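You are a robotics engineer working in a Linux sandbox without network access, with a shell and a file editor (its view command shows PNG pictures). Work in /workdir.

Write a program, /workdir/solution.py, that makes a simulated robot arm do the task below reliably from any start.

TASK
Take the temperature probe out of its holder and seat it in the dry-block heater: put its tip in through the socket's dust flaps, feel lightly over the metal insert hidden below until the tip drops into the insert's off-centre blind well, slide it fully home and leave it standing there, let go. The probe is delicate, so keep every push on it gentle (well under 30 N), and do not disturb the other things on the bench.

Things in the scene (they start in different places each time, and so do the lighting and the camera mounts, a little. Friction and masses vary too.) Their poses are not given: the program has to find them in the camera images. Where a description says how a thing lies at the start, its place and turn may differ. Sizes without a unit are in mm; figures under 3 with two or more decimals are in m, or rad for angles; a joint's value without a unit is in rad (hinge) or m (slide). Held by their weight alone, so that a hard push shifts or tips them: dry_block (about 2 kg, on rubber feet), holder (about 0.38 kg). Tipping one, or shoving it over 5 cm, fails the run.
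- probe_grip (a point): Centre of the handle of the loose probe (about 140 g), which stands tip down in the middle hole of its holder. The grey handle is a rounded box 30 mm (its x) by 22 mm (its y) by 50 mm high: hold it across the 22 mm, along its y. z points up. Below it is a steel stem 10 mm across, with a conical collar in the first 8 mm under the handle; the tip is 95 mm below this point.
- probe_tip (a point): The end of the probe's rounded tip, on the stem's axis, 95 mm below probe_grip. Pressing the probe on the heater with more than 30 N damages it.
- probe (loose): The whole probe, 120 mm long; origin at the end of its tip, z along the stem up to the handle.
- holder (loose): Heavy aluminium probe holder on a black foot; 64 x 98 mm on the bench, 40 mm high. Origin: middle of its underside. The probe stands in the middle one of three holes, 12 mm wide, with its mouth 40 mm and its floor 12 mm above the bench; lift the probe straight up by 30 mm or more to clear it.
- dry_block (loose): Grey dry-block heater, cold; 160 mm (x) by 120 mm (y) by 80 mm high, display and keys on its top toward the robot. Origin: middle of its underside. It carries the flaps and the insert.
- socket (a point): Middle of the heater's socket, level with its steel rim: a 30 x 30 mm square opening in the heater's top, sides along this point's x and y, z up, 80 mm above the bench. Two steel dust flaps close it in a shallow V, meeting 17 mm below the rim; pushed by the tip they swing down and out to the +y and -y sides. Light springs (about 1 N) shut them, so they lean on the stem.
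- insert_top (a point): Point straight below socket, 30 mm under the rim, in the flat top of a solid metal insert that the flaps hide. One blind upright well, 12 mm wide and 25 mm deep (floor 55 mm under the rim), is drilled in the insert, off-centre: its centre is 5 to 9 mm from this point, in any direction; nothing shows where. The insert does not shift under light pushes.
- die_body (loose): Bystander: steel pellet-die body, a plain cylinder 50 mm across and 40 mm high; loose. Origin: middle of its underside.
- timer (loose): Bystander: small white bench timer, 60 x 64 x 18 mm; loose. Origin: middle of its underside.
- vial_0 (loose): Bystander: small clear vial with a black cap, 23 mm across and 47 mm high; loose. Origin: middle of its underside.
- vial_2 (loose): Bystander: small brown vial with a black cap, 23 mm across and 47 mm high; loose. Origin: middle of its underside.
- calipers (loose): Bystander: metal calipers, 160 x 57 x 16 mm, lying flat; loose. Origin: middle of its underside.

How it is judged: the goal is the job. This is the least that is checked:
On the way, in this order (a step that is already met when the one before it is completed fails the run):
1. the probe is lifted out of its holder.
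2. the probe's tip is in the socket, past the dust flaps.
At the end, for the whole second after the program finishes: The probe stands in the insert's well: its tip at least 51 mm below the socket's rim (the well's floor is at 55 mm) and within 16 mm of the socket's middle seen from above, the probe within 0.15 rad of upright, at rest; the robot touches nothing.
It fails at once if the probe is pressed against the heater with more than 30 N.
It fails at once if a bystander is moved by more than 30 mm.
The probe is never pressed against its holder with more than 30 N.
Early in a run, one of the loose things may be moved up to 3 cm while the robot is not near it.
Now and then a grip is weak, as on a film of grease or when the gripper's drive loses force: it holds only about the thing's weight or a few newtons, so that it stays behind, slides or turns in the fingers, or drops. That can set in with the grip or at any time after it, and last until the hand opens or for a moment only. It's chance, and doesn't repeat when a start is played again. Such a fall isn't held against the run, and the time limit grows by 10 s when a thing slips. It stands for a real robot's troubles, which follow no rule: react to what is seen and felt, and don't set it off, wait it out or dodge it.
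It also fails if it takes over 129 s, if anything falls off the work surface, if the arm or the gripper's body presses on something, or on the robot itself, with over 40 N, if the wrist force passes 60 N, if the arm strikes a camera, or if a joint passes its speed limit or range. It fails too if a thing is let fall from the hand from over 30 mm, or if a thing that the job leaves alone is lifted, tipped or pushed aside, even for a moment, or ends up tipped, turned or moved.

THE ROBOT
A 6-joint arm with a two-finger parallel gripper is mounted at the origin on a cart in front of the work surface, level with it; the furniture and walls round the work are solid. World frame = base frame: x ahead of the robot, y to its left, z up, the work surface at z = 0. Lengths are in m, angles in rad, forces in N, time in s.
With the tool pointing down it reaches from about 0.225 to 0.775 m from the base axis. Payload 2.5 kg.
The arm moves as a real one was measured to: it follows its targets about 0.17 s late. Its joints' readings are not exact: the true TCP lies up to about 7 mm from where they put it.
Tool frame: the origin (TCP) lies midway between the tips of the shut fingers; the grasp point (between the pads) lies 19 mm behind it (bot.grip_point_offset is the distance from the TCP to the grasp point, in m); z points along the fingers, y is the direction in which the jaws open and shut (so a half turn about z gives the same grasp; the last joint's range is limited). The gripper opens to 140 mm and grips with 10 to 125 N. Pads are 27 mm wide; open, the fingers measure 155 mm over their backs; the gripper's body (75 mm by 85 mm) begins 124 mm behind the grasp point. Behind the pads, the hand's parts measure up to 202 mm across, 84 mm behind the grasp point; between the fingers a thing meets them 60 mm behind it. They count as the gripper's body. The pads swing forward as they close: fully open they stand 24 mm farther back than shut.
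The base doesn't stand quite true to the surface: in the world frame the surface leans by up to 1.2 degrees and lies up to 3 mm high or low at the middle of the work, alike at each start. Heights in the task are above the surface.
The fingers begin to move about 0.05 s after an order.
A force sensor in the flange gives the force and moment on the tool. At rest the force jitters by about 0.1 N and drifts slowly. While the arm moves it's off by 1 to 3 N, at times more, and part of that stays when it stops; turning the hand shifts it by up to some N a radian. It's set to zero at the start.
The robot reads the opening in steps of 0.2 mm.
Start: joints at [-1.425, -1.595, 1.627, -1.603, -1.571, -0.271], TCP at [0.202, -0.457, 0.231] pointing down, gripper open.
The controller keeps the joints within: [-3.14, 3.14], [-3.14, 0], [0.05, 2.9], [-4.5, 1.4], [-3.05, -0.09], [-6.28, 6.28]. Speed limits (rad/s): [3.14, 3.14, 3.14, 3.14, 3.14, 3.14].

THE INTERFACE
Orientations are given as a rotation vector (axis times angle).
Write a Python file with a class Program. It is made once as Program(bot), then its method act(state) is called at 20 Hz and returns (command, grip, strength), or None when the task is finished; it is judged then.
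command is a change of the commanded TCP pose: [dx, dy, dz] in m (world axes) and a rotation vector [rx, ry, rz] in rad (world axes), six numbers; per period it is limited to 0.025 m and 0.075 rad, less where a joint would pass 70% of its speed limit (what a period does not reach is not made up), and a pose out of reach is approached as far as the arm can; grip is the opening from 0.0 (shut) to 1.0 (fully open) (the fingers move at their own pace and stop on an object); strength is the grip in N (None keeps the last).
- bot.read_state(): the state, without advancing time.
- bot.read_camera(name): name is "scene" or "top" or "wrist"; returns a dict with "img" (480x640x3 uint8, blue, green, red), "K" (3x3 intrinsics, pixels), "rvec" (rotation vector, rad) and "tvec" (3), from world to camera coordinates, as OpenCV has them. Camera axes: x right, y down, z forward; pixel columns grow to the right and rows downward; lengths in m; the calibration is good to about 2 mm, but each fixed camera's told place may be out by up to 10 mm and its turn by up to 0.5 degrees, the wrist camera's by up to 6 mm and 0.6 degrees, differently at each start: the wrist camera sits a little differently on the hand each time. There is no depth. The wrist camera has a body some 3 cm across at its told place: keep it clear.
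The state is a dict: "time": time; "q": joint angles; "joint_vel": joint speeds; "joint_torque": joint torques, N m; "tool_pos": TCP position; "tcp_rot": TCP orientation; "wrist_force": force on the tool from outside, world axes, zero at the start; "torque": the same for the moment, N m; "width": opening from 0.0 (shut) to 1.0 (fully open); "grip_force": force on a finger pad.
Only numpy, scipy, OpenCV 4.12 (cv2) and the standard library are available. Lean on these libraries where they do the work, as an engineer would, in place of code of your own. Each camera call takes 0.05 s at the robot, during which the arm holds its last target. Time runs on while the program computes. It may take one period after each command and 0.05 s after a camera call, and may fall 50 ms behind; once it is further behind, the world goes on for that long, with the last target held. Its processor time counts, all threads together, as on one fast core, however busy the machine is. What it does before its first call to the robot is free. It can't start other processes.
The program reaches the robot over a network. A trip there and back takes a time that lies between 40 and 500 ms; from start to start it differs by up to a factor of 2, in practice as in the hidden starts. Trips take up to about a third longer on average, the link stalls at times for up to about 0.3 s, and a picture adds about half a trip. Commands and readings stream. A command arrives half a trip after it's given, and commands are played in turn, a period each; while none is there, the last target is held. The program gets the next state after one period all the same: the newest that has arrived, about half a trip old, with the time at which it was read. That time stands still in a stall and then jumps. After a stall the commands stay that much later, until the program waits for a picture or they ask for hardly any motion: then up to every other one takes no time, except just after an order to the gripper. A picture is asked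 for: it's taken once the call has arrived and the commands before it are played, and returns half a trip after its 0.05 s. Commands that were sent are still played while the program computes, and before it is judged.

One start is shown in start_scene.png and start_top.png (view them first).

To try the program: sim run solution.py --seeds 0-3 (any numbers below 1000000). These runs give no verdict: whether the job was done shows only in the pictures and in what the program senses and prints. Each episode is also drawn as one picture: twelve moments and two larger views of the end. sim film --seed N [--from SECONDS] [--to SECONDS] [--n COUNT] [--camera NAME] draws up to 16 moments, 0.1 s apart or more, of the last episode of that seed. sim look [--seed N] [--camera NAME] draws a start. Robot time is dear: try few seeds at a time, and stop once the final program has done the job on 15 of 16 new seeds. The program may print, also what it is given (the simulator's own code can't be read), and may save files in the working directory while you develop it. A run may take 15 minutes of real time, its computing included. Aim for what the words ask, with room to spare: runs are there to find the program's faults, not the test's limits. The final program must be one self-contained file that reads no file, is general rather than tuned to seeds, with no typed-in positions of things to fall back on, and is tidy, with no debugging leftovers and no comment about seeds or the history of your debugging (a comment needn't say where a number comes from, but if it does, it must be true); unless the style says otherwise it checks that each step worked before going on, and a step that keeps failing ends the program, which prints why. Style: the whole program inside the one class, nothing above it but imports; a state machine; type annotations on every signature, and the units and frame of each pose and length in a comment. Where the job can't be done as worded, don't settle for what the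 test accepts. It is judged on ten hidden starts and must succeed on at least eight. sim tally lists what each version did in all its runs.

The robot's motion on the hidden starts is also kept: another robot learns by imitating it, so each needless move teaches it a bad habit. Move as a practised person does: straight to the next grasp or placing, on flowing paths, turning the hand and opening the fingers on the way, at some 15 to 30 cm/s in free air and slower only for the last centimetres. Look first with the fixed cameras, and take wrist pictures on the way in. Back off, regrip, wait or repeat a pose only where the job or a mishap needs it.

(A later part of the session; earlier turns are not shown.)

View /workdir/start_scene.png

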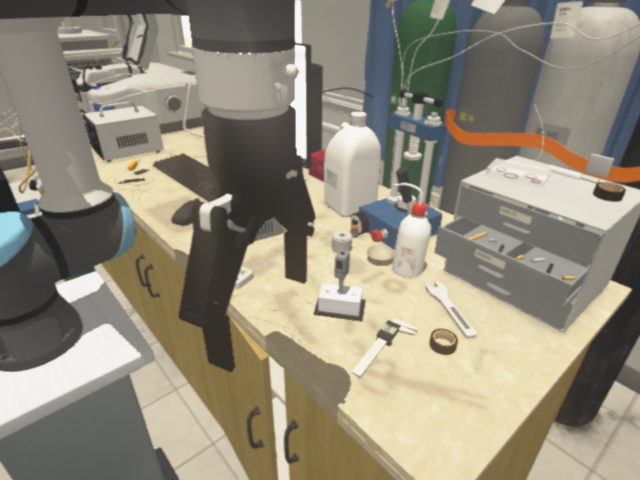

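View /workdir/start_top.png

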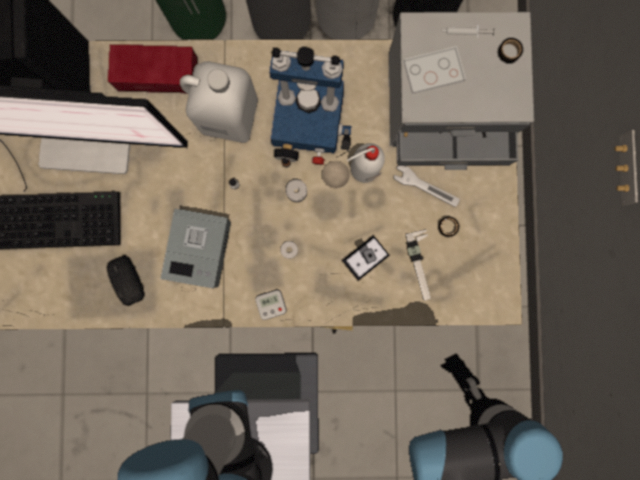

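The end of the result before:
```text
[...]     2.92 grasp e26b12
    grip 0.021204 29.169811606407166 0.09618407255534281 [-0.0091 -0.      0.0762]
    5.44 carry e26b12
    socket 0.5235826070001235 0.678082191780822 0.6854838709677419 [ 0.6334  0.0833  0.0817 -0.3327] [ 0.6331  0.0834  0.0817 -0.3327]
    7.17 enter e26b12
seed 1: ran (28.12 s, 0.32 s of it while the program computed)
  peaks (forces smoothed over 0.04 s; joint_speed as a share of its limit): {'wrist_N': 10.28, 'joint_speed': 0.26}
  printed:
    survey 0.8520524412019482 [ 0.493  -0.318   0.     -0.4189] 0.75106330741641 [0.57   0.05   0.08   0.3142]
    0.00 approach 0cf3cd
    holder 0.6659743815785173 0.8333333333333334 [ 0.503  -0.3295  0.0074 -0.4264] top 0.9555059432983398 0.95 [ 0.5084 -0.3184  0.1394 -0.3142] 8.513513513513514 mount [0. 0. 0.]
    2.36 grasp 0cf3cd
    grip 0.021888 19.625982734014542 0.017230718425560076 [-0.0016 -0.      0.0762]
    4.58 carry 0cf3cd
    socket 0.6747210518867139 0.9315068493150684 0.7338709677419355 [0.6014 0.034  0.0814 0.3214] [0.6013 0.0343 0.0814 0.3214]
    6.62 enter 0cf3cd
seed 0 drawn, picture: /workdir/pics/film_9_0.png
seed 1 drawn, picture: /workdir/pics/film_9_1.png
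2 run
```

```bash
cd /workdir; python3 -c "import matplotlib" ; cat > lg.py <<'E'
import pickle,sys,numpy as np
from scipy.spatial.transform import Rotation as R
np.set_printoptions(precision=2,suppress=True,linewidth=200,floatmode='fixed',sign=' ')
P,L,V=pickle.load(open(f'data/r_{sys.argv[1]}.pkl','rb'))
t0,t1,k=map(float,sys.argv[2:5])
for st,pos,rot,name in L[::int(k)]:
    if t0<=st['time']<=t1:
        o=R.from_rotvec(rot).apply(V['tip_in_hand'])-V['socket'][:3]
        print('%.2f'%st['time'],name[:5],(pos+o)*1e3,(st['tool_pos']+o)*1e3,st['wrist_force'],st['torque'],'%.1f %.1f'%(st['width']*140,st['grip_force']))
E
python3 lg.py e26b12 4 30 4;python3 lg.py 0cf3cd 4 30 4
cat > pv.py <<'E'
import pickle,sys,numpy as np,cv2
rows=[]
for i in sys.argv[1:]:
    P,L,V=pickle.load(open(f'data/r_{i}.pkl','rb'))
    r=[cv2.resize(p['img'][170:350,230:390],None,fx=3,fy=3,interpolation=cv2.INTER_CUBIC) for p in P if p['name']=='wrist'][:4]
    rows.append(np.hstack(r+[r[0]*0]*(4-len(r))))
cv2.imwrite('m.png',np.vstack(rows))
E
python3 pv.py e26b12 0cf3cd
```

View /workdir/m.png

```text
4.14 grasp [ -58.44 -278.16   -3.26] [ -58.18 -275.11   27.15] [-7.29 -3.89 -0.35] [-0.12  0.21  0.06] 60.0 0.0
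4.34 grasp [ -58.44 -278.10  -40.60] [ -58.13 -274.51   27.15] [-7.03 -3.75 -0.29] [-0.12  0.23  0.07] 54.0 0.0
4.52 grasp [ -58.44 -278.11  -60.53] [ -58.09 -274.82   25.70] [-6.88 -3.34  0.27] [-0.10  0.22  0.07] 46.0 0.0
4.75 grasp [ -58.44 -278.11  -62.59] [ -58.24 -276.54   11.16] [-6.45 -3.37  0.91] [-0.08  0.20  0.06] 46.0 0.0
4.93 grasp [ -58.44 -278.11  -62.59] [ -58.05 -277.87  -13.23] [-5.42 -1.45  0.57] [-0.07  0.19  0.05] 46.0 0.0
5.13 grasp [ -58.44 -278.11  -62.59] [ -58.38 -278.11  -45.32] [-6.56 -2.30 -1.15] [-0.06  0.19  0.05] 46.0 0.0
5.34 grasp [ -58.44 -278.11  -62.59] [ -58.48 -278.08  -60.28] [-5.74 -1.92 -0.14] [-0.06  0.17  0.04] 34.0 0.0
5.53 carry [ -58.44 -278.11  -59.48] [ -58.28 -277.93  -61.67] [-9.04  0.91 11.68] [ 1.28  1.54  0.04] 21.2 29.4
5.74 carry [ -58.39 -277.78  -29.48] [ -58.25 -277.95  -61.70] [-9.17  1.52 12.84] [ 1.37  1.72  0.04] 21.2 29.4
5.93 carry [ -54.60 -253.11   18.34] [ -57.81 -277.84  -61.75] [-9.26  1.79 12.40] [ 1.37  1.65  0.03] 21.2 29.4
6.11 carry [ -45.75 -196.27   35.43] [ -56.80 -277.61  -61.77] [-8.52  0.73  8.76] [ 1.10  1.29  0.04] 21.2 29.2
6.33 carry [ -36.14 -137.02   41.64] [ -55.61 -277.44  -53.50] [-5.15 -2.26 -2.98] [-0.08 -0.18  0.04] 21.2 28.3
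6.55 carry [-26.34 -77.59  43.15] [ -52.83 -272.45  -13.06] [-6.86 -4.57 -1.85] [-0.37  0.22  0.05] 21.2 28.4
6.69 carry [-16.80 -19.19  40.21] [ -47.62 -248.77   14.80] [-4.34 -2.96 -0.31] [-0.23  0.19  0.05] 21.2 28.4
6.94 carry [-10.53  18.32  31.89] [ -37.18 -180.82   36.14] [-5.38 -1.65 -1.13] [-0.04  0.23  0.03] 21.2 28.4
7.13 carry [-9.49 22.80 26.42] [ -29.08 -124.48   41.43] [-5.40 -1.13 -1.04] [ 0.00  0.25  0.03] 21.2 28.4
8.17 enter [-8.60 20.66 25.79] [-9.59 22.78 26.26] [-3.34 -0.41 -1.93] [ 0.14  0.28  0.00] 21.2 28.4
8.35 enter [-4.02  9.67 20.90] [-9.59 22.81 26.22] [-3.38 -0.55 -1.55] [ 0.14  0.28  0.01] 21.2 28.4
8.57 enter [-0.21  0.51  5.38] [-9.59 22.80 26.24] [-3.16 -0.33 -1.83] [ 0.14  0.28  0.02] 21.2 28.4
8.75 enter [-0.00  0.00 -6.27] [-9.44 22.47 26.16] [-3.30 -0.33 -2.11] [ 0.15  0.29  0.01] 21.2 28.4
8.96 enter [ 0.00  0.00 -8.00] [-7.56 18.08 24.68] [-3.53 -0.26 -1.79] [ 0.19  0.31  0.02] 21.2 28.4
9.17 enter [ 0.00  0.00 -8.00] [-2.66  6.47 16.45] [-3.06 -0.55 -1.59] [ 0.08  0.25  0.01] 21.2 28.4
9.38 enter [ 0.00  0.00 -8.00] [-0.43  0.74  1.06] [-3.08 -0.32 -2.17] [ 0.13  0.27  0.01] 21.2 28.4
9.54 enter [ 0.00  0.00 -8.00] [-0.21  0.11 -6.10] [-3.14 -0.34 -2.67] [ 0.13  0.29 -0.00] 21.2 28.4
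9.76 enter [ 0.00  0.00 -9.60] [-0.13  0.01 -8.04] [-3.40 -0.72 -1.86] [ 0.12  0.29  0.01] 21.2 28.4
9.97 enter [  0.00   0.00 -11.20] [-0.11  0.01 -8.18] [-3.59 -0.70 -2.13] [ 0.12  0.27  0.00] 21.2 28.4
10.16 enter [  0.00   0.00 -12.80] [-0.12  0.02 -8.19] [-3.24 -0.44 -1.65] [ 0.13  0.27  0.01] 21.2 28.4
10.37 enter [  0.00   0.00 -14.40] [-0.10  0.00 -9.03] [-3.63 -0.55 -1.62] [ 0.13  0.28  0.00] 21.2 28.4
10.56 enter [  0.00   0.00 -16.00] [ -0.09   0.00 -10.31] [-3.55 -0.17 -1.53] [ 0.13  0.29  0.01] 21.2 28.4
10.71 enter [  0.00   0.00 -17.60] [ -0.09   0.01 -11.46] [-3.30 -0.42 -1.64] [ 0.13  0.28  0.02] 21.2 28.4
10.95 enter [  0.00   0.00 -19.20] [ -0.10   0.00 -13.39] [-3.23 -0.25 -1.65] [ 0.12  0.28  0.01] 21.2 28.4
11.15 enter [  0.00   0.00 -20.80] [ -0.09   0.02 -14.98] [-3.50 -0.28 -2.09] [ 0.11  0.29  0.02] 21.2 28.4
11.37 enter [  0.00   0.00 -22.40] [ -0.09   0.02 -16.72] [-3.82 -0.31 -1.73] [ 0.14  0.28  0.01] 21.2 28.4
11.54 enter [  0.00   0.00 -24.00] [ -0.09   0.00 -18.11] [-3.34 -0.34 -2.03] [ 0.12  0.29 -0.00] 21.2 28.4
11.77 enter [  0.00   0.00 -24.30] [ -0.09   0.01 -19.92] [-3.29 -0.54 -1.76] [ 0.12  0.28  0.01] 21.2 28.4
11.93 enter [  0.00   0.00 -24.60] [ -0.10  -0.00 -21.27] [-2.79 -0.33 -1.77] [ 0.15  0.26  0.01] 21.2 28.4
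12.16 enter [  0.00   0.00 -24.90] [ -0.10   0.00 -23.07] [-3.22  0.00 -1.98] [ 0.12  0.28  0.01] 21.2 28.4
12.36 enter [  0.00   0.00 -25.20] [ -0.13   0.00 -24.19] [-3.21 -0.25 -2.14] [ 0.13  0.30  0.01] 21.2 28.4
12.53 enter [  0.00   0.00 -25.50] [ -0.11   0.01 -24.58] [-3.38 -0.14 -1.97] [ 0.12  0.29  0.02] 21.2 28.4
12.76 enter [  0.00   0.00 -25.80] [ -0.11  -0.01 -24.90] [-3.25 -0.23 -1.58] [ 0.13  0.28  0.01] 21.2 28.4
12.93 enter [  0.00   0.00 -26.10] [ -0.11   0.01 -25.17] [-3.47 -0.02 -1.85] [ 0.13  0.28  0.00] 21.2 28.4
13.17 enter [  0.00   0.00 -26.40] [ -0.11   0.00 -25.54] [-3.24  0.04 -1.53] [ 0.13  0.29  0.00] 21.2 28.4
13.32 enter [  0.00   0.00 -26.70] [ -0.12   0.01 -25.77] [-3.40 -0.50 -1.81] [ 0.12  0.30  0.01] 21.2 28.4
13.56 enter [  0.00   0.00 -27.00] [ -0.07   0.01 -26.05] [-3.69 -0.28 -0.56] [ 0.19  0.34  0.02] 21.2 28.4
13.74 enter [  0.00   0.00 -27.30] [ -0.02   0.04 -26.20] [-3.51 -0.06  0.30] [ 0.25  0.39  0.00] 21.2 28.6
13.97 enter [  0.00   0.00 -27.60] [  0.04   0.08 -26.38] [-4.27  0.20  1.95] [ 0.30  0.48  0.00] 21.2 28.7
14.15 enter [  0.00   0.00 -27.75] [  0.09   0.11 -26.51] [-4.52  0.86  3.26] [ 0.37  0.58  0.01] 21.2 28.9
14.32 enter [  0.00   0.00 -27.75] [  0.14   0.15 -26.66] [-4.50  0.87  4.38] [ 0.41  0.65  0.02] 21.2 29.0
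14.54 enter [  0.00   0.00 -27.75] [  0.22   0.18 -26.81] [-5.04  0.84  6.10] [ 0.51  0.74 -0.00] 21.2 29.2
14.77 enter [  0.00   0.00 -27.75] [  0.27   0.20 -26.97] [-5.12  1.19  7.48] [ 0.57  0.85  0.01] 21.2 29.4
14.97 enter [  0.00   0.00 -27.75] [  0.28   0.21 -26.99] [-5.47  1.02  7.80] [ 0.55  0.87  0.00] 21.2 29.4
15.99 enter [  0.60   0.00 -27.75] [  0.28   0.21 -27.00] [-5.57  1.03  7.75] [ 0.55  0.87  0.01] 21.2 29.4
16.20 enter [  1.80   0.00 -27.75] [  0.28   0.22 -26.99] [-5.36  1.03  7.58] [ 0.55  0.89  0.00] 21.2 29.4
16.35 enter [  3.00   0.00 -27.75] [  0.28   0.21 -26.98] [-5.33  1.29  7.71] [ 0.56  0.87  0.00] 21.2 29.4
16.59 enter [  4.20   0.00 -27.75] [  0.46   0.27 -27.01] [-5.78  1.52  7.25] [ 0.79  0.99  0.02] 21.2 29.3
16.79 enter [  5.40   0.00 -27.75] [  1.26   0.37 -27.06] [-6.58  1.61  7.85] [ 0.83  1.38 -0.00] 21.2 29.6
16.98 enter [  6.60   0.00 -27.75] [  2.19   0.37 -27.04] [-7.25  1.66  8.83] [ 0.85  1.60  0.00] 21.2 30.0
17.18 enter [  6.94   0.90 -27.75] [  3.35   0.35 -27.00] [-7.46  1.71  9.13] [ 0.78  1.65 -0.01] 21.2 30.2
17.40 enter [  6.69   2.07 -27.75] [  4.62   0.27 -26.99] [-7.84  1.06  9.30] [ 0.61  1.71 -0.04] 21.2 30.2
17.57 enter [  6.24   3.18 -27.75] [  5.59   0.21 -26.98] [-7.78  1.21  8.27] [ 0.46  1.72 -0.03] 21.2 30.2
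17.79 enter [  5.60   4.20 -27.75] [  6.74   0.30 -26.98] [-8.63  0.31  9.48] [ 0.20  2.07 -0.06] 21.2 30.2
18.01 enter [  4.80   5.09 -27.75] [  6.98   1.18 -26.91] [-7.40 -0.93  9.64] [-0.30  1.66 -0.07] 21.2 30.1
18.16 enter [  3.87   5.84 -27.75] [  6.85   1.91 -26.93] [-6.35 -1.31  8.48] [-0.47  1.29 -0.07] 21.2 30.1
18.39 enter [  2.81   6.41 -27.75] [  6.33   3.07 -27.03] [-5.28 -2.32  6.53] [-0.66  0.91 -0.06] 21.2 29.9
18.60 enter [  1.68   6.80 -27.75] [  5.44   4.17 -27.36] [-5.84 -1.04 -0.29] [-0.23  1.15 -0.05] 21.2 29.1
18.81 enter [  0.50   6.98 -27.75] [  4.29   5.06 -27.95] [-4.18 -1.61 -1.24] [-0.46  0.74 -0.04] 21.2 29.1
19.00 enter [ -0.70   6.96 -27.75] [  3.44   5.73 -27.92] [-3.81 -2.51 -1.62] [-0.51  0.49 -0.04] 21.2 29.0
19.20 enter [ -1.88   6.74 -27.75] [  2.44   6.18 -27.89] [-3.01 -2.36 -1.51] [-0.63  0.28 -0.02] 21.2 29.0
19.36 enter [ -3.00   6.32 -27.75] [  1.62   6.40 -27.81] [-3.14 -2.70 -2.09] [-0.80  0.08 -0.03] 21.2 29.0
19.60 enter [ -4.04   5.72 -27.75] [  0.34   6.51 -27.69] [-1.35 -2.55 -1.15] [-0.90 -0.32 -0.02] 21.2 29.1
19.77 enter [ -4.95   4.95 -27.75] [ -0.55   6.42 -27.63] [-0.89 -2.52 -0.91] [-0.86 -0.55 -0.02] 21.2 29.1
19.99 enter [ -5.73   4.03 -27.75] [ -1.73   6.20 -27.53] [ 0.10 -2.31 -0.79] [-0.79 -0.92 -0.00] 21.2 29.1
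20.20 enter [ -6.33   2.99 -27.75] [ -2.73   5.82 -27.42] [ 0.80 -1.85 -0.50] [-0.51 -1.27  0.03] 21.2 29.1
20.37 enter [ -6.75   1.87 -27.75] [ -3.47   5.39 -27.23] [-0.74 -1.02  3.50] [-0.16 -0.86  0.05] 21.2 29.6
20.58 enter [ -6.97   0.69 -27.75] [ -4.30   4.78 -26.96] [ 0.32  0.54  3.80] [ 0.27 -1.19  0.08] 21.2 29.6
20.78 enter [ -6.98  -0.51 -27.75] [ -4.94   3.97 -26.84] [ 0.27  1.05  4.59] [ 0.57 -1.32  0.10] 21.2 29.7
21.00 enter [ -6.79  -1.69 -27.75] [ -5.46   2.97 -26.72] [ 0.22  1.84  5.58] [ 0.88 -1.41  0.12] 21.2 29.8
21.19 enter [ -6.40  -2.83 -27.75] [ -5.77   1.95 -26.64] [ 0.59  2.29  6.46] [ 1.05 -1.39  0.13] 21.2 29.8
21.38 enter [ -5.83  -3.88 -27.75] [ -6.17   0.61 -26.60] [-5.25 -0.00 11.86] [-0.04  0.74 -0.02] 21.2 30.6
21.57 enter [ -5.08  -4.81 -27.75] [ -6.28  -0.34 -26.52] [-3.62  2.51 10.41] [ 0.80  0.32  0.05] 21.2 30.4
21.79 enter [ -4.19  -5.61 -27.75] [ -5.97  -1.62 -26.48] [-3.67  2.62 10.62] [ 0.86  0.25  0.05] 21.2 30.4
22.00 enter [ -3.17  -6.24 -27.75] [ -5.56  -2.82 -26.50] [-4.39  2.22 11.24] [ 0.78  0.35  0.04] 21.2 30.4
22.15 enter [ -2.06  -6.69 -27.75] [ -5.14  -3.57 -26.50] [-4.88  2.65 11.06] [ 0.91  0.51  0.05] 21.2 30.5
22.39 enter [ -0.88  -6.94 -27.75] [ -4.32  -4.53 -26.52] [-5.52  2.94 11.82] [ 1.18  0.85  0.04] 21.2 30.5
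22.60 enter [  0.31  -6.99 -27.75] [ -3.48  -5.27 -26.55] [-6.02  3.26 12.02] [ 1.18  1.04  0.03] 21.2 30.6
22.80 enter [  1.50  -6.84 -27.75] [ -2.85  -5.70 -26.57] [-6.18  3.18 11.94] [ 1.18  1.19  0.03] 21.2 30.6
23.00 enter [  2.65  -6.48 -27.75] [ -1.85  -6.23 -26.61] [-6.46  2.08 11.84] [ 0.92  1.27  0.02] 21.2 30.6
23.19 enter [  3.71  -5.93 -27.75] [ -0.78  -6.59 -26.65] [-6.78  1.68 11.70] [ 0.75  1.35 -0.00] 21.2 30.6
23.38 enter [  4.67  -5.21 -27.75] [  0.32  -6.75 -26.68] [-6.81  1.47 11.33] [ 0.63  1.45 -0.01] 21.2 30.6
23.58 enter [  5.49  -4.34 -27.75] [  1.62  -6.72 -26.65] [-3.01  0.02  9.52] [-0.12  0.03  0.01] 21.2 30.5
23.77 enter [  6.15  -3.34 -27.75] [  2.85  -6.87 -26.60] [-5.32 -1.33 10.70] [-0.55  0.78 -0.04] 21.2 30.5
23.98 enter [  6.63  -2.24 -27.75] [  3.89  -6.39 -26.59] [-5.59 -1.58 10.30] [-0.53  0.85 -0.04] 21.2 30.5
24.06 enter [  6.92  -1.08 -27.75] [  4.32  -6.14 -26.59] [-5.14 -1.21  9.69] [-0.42  0.72 -0.04] 21.2 30.5
24.36 enter [  7.00   0.12 -27.75] [  5.72  -5.00 -26.61] [-4.79 -1.64  9.65] [-0.58  0.60 -0.04] 21.2 30.4
24.61 enter [  6.88   1.31 -27.75] [  6.54  -3.93 -26.67] [-4.38 -1.60  9.45] [-0.70  0.55 -0.04] 21.2 30.3
24.79 enter [  6.55   2.46 -27.75] [  6.78  -2.63 -26.94] [-5.18  0.27  7.15] [ 0.32  0.67  0.01] 21.2 30.2
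24.93 enter [  6.04   3.55 -27.75] [  6.96  -1.93 -27.06] [-5.18  0.41  6.10] [ 0.22  0.75 -0.01] 21.2 30.1
25.19 enter [  5.34   4.52 -27.75] [  6.79  -0.30 -27.68] [-4.99  0.58 -1.10] [ 0.50  0.95  0.00] 21.2 29.3
25.39 enter [  4.49   5.37 -27.75] [  6.67   0.74 -27.98] [-4.49 -0.63 -1.58] [ 0.09  0.76 -0.01] 21.2 29.2
25.55 enter [  3.51   6.06 -27.75] [  6.56   1.62 -27.98] [-4.18 -1.34 -1.70] [-0.07  0.59 -0.02] 21.2 29.2
25.80 enter [  2.43   6.57 -27.75] [  6.09   2.97 -27.98] [-4.08 -1.21 -1.79] [-0.13  0.45 -0.01] 21.2 29.2
25.98 enter [  2.14   6.66 -27.75] [  5.58   3.81 -27.96] [-4.07 -1.51 -1.37] [-0.29  0.45 -0.02] 21.2 29.2
26.18 enter [  2.14   6.66 -27.75] [  4.83   4.61 -27.89] [-3.48 -2.36 -1.40] [-0.67  0.40 -0.03] 21.2 29.2
26.40 enter [  2.14   6.66 -27.75] [  3.95   5.23 -27.81] [-3.00 -3.63 -1.10] [-1.15  0.14 -0.04] 21.2 29.2
4.01 grasp [ -98.59 -363.70  -61.93] [-101.32 -360.83    0.62] [ 1.33  3.39  0.18] [-0.00 -0.04  0.07] 46.0 0.0
4.22 grasp [ -98.59 -363.70  -61.93] [ -98.83 -363.47  -36.73] [ 1.98  2.69 -0.78] [ 0.01 -0.03  0.06] 46.0 0.0
4.42 grasp [ -98.59 -363.70  -61.93] [ -98.72 -363.58  -56.74] [ 1.89  2.66 -0.09] [ 0.02 -0.01  0.06] 46.0 0.0
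4.61 carry [ -98.59 -363.70  -61.01] [ -98.67 -363.98  -61.22] [ 1.59  3.56  3.19] [ 0.04  0.05  0.05] 21.4 25.5
4.82 carry [ -98.58 -363.62  -39.72] [ -98.50 -363.95  -61.41] [ 0.42  3.60  6.07] [ 0.12  0.52  0.06] 21.4 25.8
5.02 carry [ -96.65 -348.48    8.99] [ -98.46 -363.97  -61.41] [ 0.41  3.26  6.20] [ 0.13  0.43  0.05] 21.4 25.8
5.22 carry [ -89.63 -293.79   31.04] [ -98.48 -363.80  -60.90] [ 1.69  3.07 -0.80] [-0.02 -0.06  0.05] 21.4 25.1
5.39 carry [ -82.00 -234.90   39.48] [ -98.48 -363.51  -49.63] [ 1.38  2.52 -3.38] [-0.11 -0.08  0.06] 21.4 25.0
5.61 carry [ -74.26 -175.56   43.52] [ -96.65 -354.73   -6.76] [ 1.49  1.46 -1.05] [-0.27  0.01  0.06] 21.4 25.1
5.83 carry [ -66.49 -116.11   44.90] [ -89.94 -306.44   25.50] [ 1.30  2.35 -0.85] [-0.03  0.00  0.05] 21.4 25.1
6.02 carry [-58.73 -56.64  43.79] [ -82.67 -251.47   36.91] [ 1.82  4.05 -1.28] [ 0.14 -0.04  0.06] 21.4 25.0
6.22 carry [-51.49  -0.94  39.01] [ -75.30 -194.45   42.17] [ 1.50  3.07 -0.27] [ 0.01 -0.00  0.06] 21.4 25.0
6.39 carry [-47.96  25.96  30.66] [ -68.58 -142.85   44.29] [ 1.16  2.89 -0.99] [ 0.03 -0.02  0.05] 21.4 25.0
6.62 enter [-47.78  26.96  28.28] [-59.81 -73.55  44.00] [ 1.93  2.24 -1.18] [ 0.04 -0.01  0.04] 21.4 25.0
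7.52 enter [-43.92  24.79  27.59] [-47.89  26.96  28.17] [ 1.00  1.61 -0.87] [ 0.05  0.00  0.03] 21.4 25.0
7.73 enter [-30.63  17.29  24.75] [-47.89  27.00  28.15] [ 1.16  1.84 -0.96] [ 0.05  0.00  0.04] 21.4 25.0
7.92 enter [-13.97   7.89  19.11] [-47.68  26.84  28.14] [ 0.94  1.54 -1.00] [ 0.05  0.02  0.04] 21.4 25.0
8.11 enter [-1.42  0.80  6.61] [-44.84  25.33  27.67] [ 1.33  1.90 -1.06] [ 0.05 -0.01  0.03] 21.4 25.0
8.33 enter [-0.00  0.00 -5.79] [-34.21  19.37  25.50] [ 0.92  2.04 -0.99] [ 0.08  0.03  0.04] 21.4 25.0
8.53 enter [ 0.00  0.00 -8.00] [-18.56  10.53  20.61] [ 0.80  2.05 -0.92] [ 0.04 -0.01  0.05] 21.4 25.0
8.72 enter [ 0.00  0.00 -8.00] [-5.70  3.22 11.31] [ 1.45  1.85 -1.21] [ 0.01 -0.07  0.04] 21.4 25.0
8.93 enter [ 0.00  0.00 -8.00] [-0.71  0.32 -2.75] [ 1.08  1.87 -1.88] [ 0.03 -0.01  0.03] 21.4 25.0
9.11 enter [ 0.00  0.00 -8.00] [-0.22  0.07 -7.30] [ 1.53  1.44 -1.18] [ 0.03 -0.01  0.03] 21.4 25.0
9.32 enter [ 0.00  0.00 -9.60] [-0.10  0.02 -8.08] [ 1.25  1.92 -0.79] [ 0.03  0.01  0.04] 21.4 25.0
9.53 enter [  0.00   0.00 -11.20] [-0.08  0.01 -8.14] [ 1.24  1.66 -0.95] [ 0.04  0.01  0.05] 21.4 25.0
9.72 enter [  0.00   0.00 -12.80] [-0.07  0.02 -8.34] [ 1.63  1.67 -0.83] [ 0.03 -0.00  0.04] 21.4 25.0
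9.88 enter [  0.00   0.00 -14.40] [-0.08  0.01 -9.20] [ 1.23  1.86 -0.83] [ 0.05 -0.00  0.04] 21.4 25.0
10.09 enter [  0.00   0.00 -16.00] [ -0.08   0.02 -10.70] [ 1.57  1.95 -0.79] [ 0.02 -0.00  0.05] 21.4 25.0
10.33 enter [  0.00   0.00 -17.60] [ -0.07   0.00 -12.61] [ 1.51  1.83 -0.95] [ 0.01 -0.01  0.04] 21.4 25.0
10.52 enter [  0.00   0.00 -19.20] [ -0.06   0.02 -14.07] [ 1.62  1.75 -0.44] [ 0.03 -0.00  0.05] 21.4 25.0
10.72 enter [  0.00   0.00 -20.80] [ -0.08   0.01 -15.72] [ 1.47  1.69 -1.08] [ 0.03 -0.01  0.05] 21.4 25.0
10.93 enter [  0.00   0.00 -22.40] [ -0.07   0.02 -17.34] [ 1.38  1.69 -0.79] [ 0.02 -0.02  0.04] 21.4 25.0
11.13 enter [  0.00   0.00 -24.00] [ -0.07  -0.00 -18.94] [ 1.43  2.04 -0.56] [ 0.03 -0.00  0.04] 21.4 25.0
11.33 enter [  0.00   0.00 -24.30] [ -0.08   0.01 -20.54] [ 1.34  1.98 -0.77] [ 0.03 -0.01  0.04] 21.4 25.0
11.53 enter [  0.00   0.00 -24.60] [ -0.08   0.01 -22.08] [ 1.44  1.78 -0.99] [ 0.02 -0.00  0.04] 21.4 25.0
11.73 enter [  0.00   0.00 -24.90] [ -0.08  -0.00 -23.67] [ 1.48  1.72 -1.25] [ 0.02  0.01  0.05] 21.4 25.0
11.91 enter [  0.00   0.00 -25.20] [ -0.08   0.02 -24.32] [ 1.45  1.81 -0.89] [ 0.01 -0.01  0.03] 21.4 25.0
12.07 enter [  0.00   0.00 -25.50] [ -0.08  -0.01 -24.63] [ 1.36  1.65 -1.08] [ 0.02 -0.01  0.04] 21.4 25.0
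12.32 enter [  0.00   0.00 -25.80] [ -0.07  -0.00 -24.99] [ 1.65  1.79 -0.79] [ 0.01 -0.01  0.04] 21.4 25.0
12.53 enter [  0.00   0.00 -26.10] [ -0.07   0.00 -25.31] [ 1.28  1.65 -0.84] [ 0.02 -0.01  0.04] 21.4 25.0
12.71 enter [  0.00   0.00 -26.40] [ -0.08  -0.01 -25.57] [ 1.56  1.66 -0.25] [ 0.00 -0.02  0.04] 21.4 25.0
12.92 enter [  0.00   0.00 -26.70] [ -0.07  -0.01 -25.88] [ 1.11  1.81 -0.43] [-0.00 -0.01  0.04] 21.4 25.0
13.12 enter [  0.00   0.00 -27.00] [ -0.07   0.01 -26.19] [ 1.59  1.99 -0.38] [-0.01 -0.02  0.03] 21.4 25.0
13.32 enter [  0.00   0.00 -27.30] [ -0.05  -0.01 -26.44] [ 1.13  1.92  0.38] [-0.00  0.04  0.03] 21.4 25.1
13.53 enter [  0.00   0.00 -27.60] [ -0.01  -0.01 -26.61] [ 1.08  1.93  1.33] [ 0.00  0.15  0.04] 21.4 25.2
13.71 enter [  0.00   0.00 -27.90] [  0.05  -0.02 -26.76] [ 0.78  1.85  3.01] [ 0.01  0.24  0.04] 21.4 25.3
13.92 enter [  0.00   0.00 -27.97] [  0.14  -0.05 -26.90] [ 0.45  2.30  5.16] [ 0.03  0.38  0.04] 21.4 25.5
14.13 enter [  0.00   0.00 -27.97] [  0.23  -0.05 -27.06] [-0.13  2.28  7.00] [ 0.05  0.54  0.03] 21.4 25.7
14.28 enter [  0.00   0.00 -27.97] [  0.26  -0.05 -27.14] [-0.07  2.43  8.38] [ 0.06  0.56  0.03] 21.4 25.9
14.53 enter [  0.00   0.00 -27.97] [  0.33  -0.04 -27.18] [-0.44  2.06  9.38] [ 0.06  0.68  0.03] 21.4 25.9
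14.72 enter [  0.00   0.00 -27.97] [  0.33  -0.06 -27.18] [-0.48  2.20  9.29] [ 0.06  0.69  0.03] 21.4 25.9
15.53 enter [  0.90   0.00 -27.97] [  0.34  -0.07 -27.17] [-0.41  2.24  9.26] [ 0.07  0.69  0.03] 21.4 25.9
15.78 enter [  2.10   0.00 -27.97] [  0.33  -0.06 -27.18] [-0.70  2.07  9.19] [ 0.06  0.69  0.02] 21.4 25.9
15.97 enter [  3.30   0.00 -27.97] [  0.36  -0.05 -27.19] [-0.71  2.40  9.47] [ 0.05  0.76  0.03] 21.4 26.0
16.18 enter [  4.50   0.00 -27.97] [  1.13  -0.04 -27.17] [-0.57  2.32  9.46] [ 0.08  0.72  0.02] 21.4 26.0
16.38 enter [  5.70   0.00 -27.97] [  2.25  -0.05 -27.16] [-0.56  2.01  9.37] [ 0.08  0.79  0.02] 21.4 26.0
16.58 enter [  6.90   0.00 -27.97] [  3.37  -0.03 -27.20] [-1.25  2.24  9.54] [ 0.16  0.97  0.02] 21.4 26.0
16.78 enter [  6.90   1.19 -27.97] [  4.53   0.05 -27.21] [-1.92  2.62  9.76] [ 0.34  1.13  0.03] 21.4 26.1
16.93 enter [  6.59   2.35 -27.97] [  5.54   0.01 -27.18] [ 1.26  1.77  7.98] [-0.04 -0.08  0.03] 21.4 26.1
17.18 enter [  6.09   3.44 -27.97] [  6.98  -0.05 -27.16] [-0.83  1.77  9.31] [-0.16  0.68  0.03] 21.4 26.0
17.38 enter [  5.42   4.43 -27.97] [  7.23   0.48 -27.16] [-0.64 -0.32  8.67] [-0.94  0.66  0.01] 21.4 25.8
17.56 enter [  4.58   5.29 -27.97] [  7.07   1.28 -27.14] [-0.62 -1.45  8.63] [-1.36  0.60  0.02] 21.4 25.7
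17.78 enter [  3.61   6.00 -27.97] [  6.64   2.42 -27.15] [ 0.66 -1.62  8.01] [-1.62  0.29  0.01] 21.4 25.6
17.98 enter [  2.54   6.52 -27.97] [  6.00   3.84 -27.17] [ 0.72  0.22  7.79] [-0.69  0.19  0.03] 21.4 25.8
18.18 enter [  1.39   6.86 -27.97] [  5.42   4.70 -27.14] [ 2.37  0.09  7.14] [-0.58 -0.40  0.04] 21.4 25.9
18.38 enter [  0.20   7.00 -27.97] [  4.54   5.51 -27.14] [ 2.87  0.33  7.41] [-0.44 -0.53  0.04] 21.4 26.0
18.53 enter [ -1.00   6.93 -27.97] [  3.72   6.01 -27.15] [ 2.65  0.92  7.25] [-0.34 -0.55  0.05] 21.4 26.0
18.77 enter [ -2.17   6.66 -27.97] [  2.41   6.55 -27.16] [ 3.27  1.48  6.81] [-0.25 -0.61  0.04] 21.4 26.0
18.97 enter [ -3.27   6.19 -27.97] [  1.25   6.77 -27.15] [ 3.18  1.03  6.64] [-0.18 -0.63  0.04] 21.4 26.1
19.18 enter [ -4.28   5.54 -27.97] [ -0.03   6.79 -27.15] [ 2.76  1.14  6.73] [-0.10 -0.64  0.04] 21.4 26.1
19.38 enter [ -5.16   4.73 -27.97] [ -1.16   6.62 -27.15] [ 3.18  1.55  6.63] [ 0.01 -0.63  0.05] 21.4 26.1
19.58 enter [ -5.89   3.78 -27.97] [ -2.35   6.24 -27.17] [ 3.17  1.87  6.74] [ 0.10 -0.61  0.04] 21.4 26.2
19.78 enter [ -6.45   2.72 -27.97] [ -3.38   5.67 -27.16] [ 2.77  1.95  6.98] [ 0.19 -0.57  0.04] 21.4 26.2
19.98 enter [ -6.82   1.58 -27.97] [ -4.26   4.97 -27.16] [ 2.60  2.33  6.87] [ 0.30 -0.51  0.05] 21.4 26.2
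20.17 enter [ -6.99   0.39 -27.97] [ -5.03   4.15 -27.17] [ 2.43  2.98  6.82] [ 0.36 -0.46  0.06] 21.4 26.3
20.38 enter [ -6.95  -0.81 -27.97] [ -5.71   3.06 -27.17] [ 2.85  3.13  7.54] [ 0.44 -0.37  0.05] 21.4 26.3
20.58 enter [ -6.71  -1.98 -27.97] [ -6.15   1.97 -27.18] [ 1.93  3.02  7.70] [ 0.51 -0.26  0.05] 21.4 26.3
20.78 enter [ -6.28  -3.10 -27.97] [ -6.38   0.81 -27.17] [ 1.86  2.80  8.03] [ 0.56 -0.18  0.05] 21.4 26.4
20.98 enter [ -5.66  -4.12 -27.97] [ -6.42  -0.32 -27.16] [ 1.84  3.40  8.05] [ 0.62 -0.05  0.05] 21.4 26.4
21.17 enter [ -4.87  -5.03 -27.97] [ -6.29  -1.39 -27.17] [ 1.26  3.81  8.50] [ 0.73  0.10  0.04] 21.4 26.4
21.34 enter [ -3.94  -5.78 -27.97] [ -5.99  -2.40 -27.16] [ 0.69  3.93  8.44] [ 0.72  0.20  0.04] 21.4 26.4
21.57 enter [ -2.90  -6.37 -27.97] [ -5.40  -3.64 -27.18] [ 0.25  3.79  9.12] [ 0.68  0.35  0.05] 21.4 26.4
21.77 enter [ -1.77  -6.77 -27.97] [ -4.71  -4.55 -27.15] [ 0.13  3.71  9.49] [ 0.66  0.45  0.05] 21.4 26.4
21.97 enter [ -0.59  -6.98 -27.97] [ -3.89  -5.37 -27.16] [-0.29  3.61  9.37] [ 0.59  0.57  0.04] 21.4 26.3
22.15 enter [  0.61  -6.97 -27.97] [ -3.01  -5.98 -27.16] [-0.67  3.46  9.97] [ 0.54  0.72  0.03] 21.4 26.3
22.38 enter [  1.79  -6.77 -27.97] [ -1.81  -6.54 -27.20] [-0.46  2.59  9.19] [ 0.38  0.63  0.04] 21.4 26.2
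22.57 enter [  2.92  -6.36 -27.97] [ -0.54  -7.10 -27.38] [ 1.97  1.44  4.79] [-0.33 -0.36  0.04] 21.4 25.7
22.77 enter [  3.96  -5.77 -27.97] [  0.49  -7.14 -27.55] [ 1.77  1.37  3.70] [-0.28 -0.21  0.04] 21.4 25.6
22.97 enter [  4.89  -5.01 -27.97] [  1.53  -7.00 -27.75] [ 1.41  1.58  1.77] [-0.27 -0.11  0.04] 21.4 25.4
23.18 enter [  5.67  -4.10 -27.97] [  2.64  -6.66 -27.99] [ 1.40  0.93 -0.42] [-0.39 -0.17  0.04] 21.4 25.1
23.38 enter [  6.29  -3.07 -27.97] [  3.63  -6.16 -28.03] [ 1.32  0.60 -0.12] [-0.56  0.02  0.04] 21.4 25.0
23.58 enter [  6.72  -1.96 -27.97] [  4.53  -5.66 -28.03] [ 0.14 -0.49 -0.01] [-1.10  0.31  0.02] 21.4 24.8
23.76 enter [  6.96  -0.78 -27.97] [  5.14  -5.20 -28.04] [-0.63 -2.46  0.89] [-1.83  0.82  0.03] 21.4 24.8
23.98 enter [  6.99   0.42 -27.97] [  6.20  -4.03 -27.49] [-0.67 -1.68  6.09] [-1.41  0.90  0.02] 21.4 25.4
24.15 enter [  6.81   1.60 -27.97] [  6.62  -3.30 -27.39] [-1.56 -2.67  7.55] [-1.84  1.15  0.01] 21.4 25.5
24.32 enter [  6.44   2.74 -27.97] [  7.00  -2.36 -27.26] [-1.28 -1.73  9.53] [-1.60  1.10  0.01] 21.4 25.7
24.57 enter [  5.88   3.80 -27.97] [  7.45  -0.49 -27.12] [ 0.25 -0.55  8.44] [-0.95  0.31  0.02] 21.4 25.9
24.77 enter [  5.14   4.75 -27.97] [  7.24   0.62 -27.14] [ 0.06 -1.18  8.96] [-1.22  0.64  0.01] 21.4 25.8
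24.98 enter [  4.26   5.56 -27.97] [  6.91   1.72 -27.14] [-0.11 -1.83  8.32] [-1.50  0.57  0.02] 21.4 25.7
25.16 enter [  3.25   6.20 -27.97] [  6.55   2.58 -27.14] [ 0.95 -2.25  7.89] [-1.66  0.23  0.01] 21.4 25.7
25.36 enter [  2.14   6.66 -27.97] [  5.88   3.97 -27.17] [ 1.26  0.18  7.69] [-0.76  0.07  0.03] 21.4 25.9
25.58 enter [  2.14   6.66 -27.97] [  5.14   4.99 -27.14] [ 2.58  0.78  7.02] [-0.52 -0.47  0.04] 21.4 26.1
25.77 enter [  2.14   6.66 -27.97] [  4.27   5.69 -27.14] [ 2.92  1.09  7.09] [-0.41 -0.56  0.04] 21.4 26.1
Traceback (most recent call last):
  File "<string>", line 1, in <module>
    import matplotlib
ModuleNotFoundError: No module named 'matplotlib'
```

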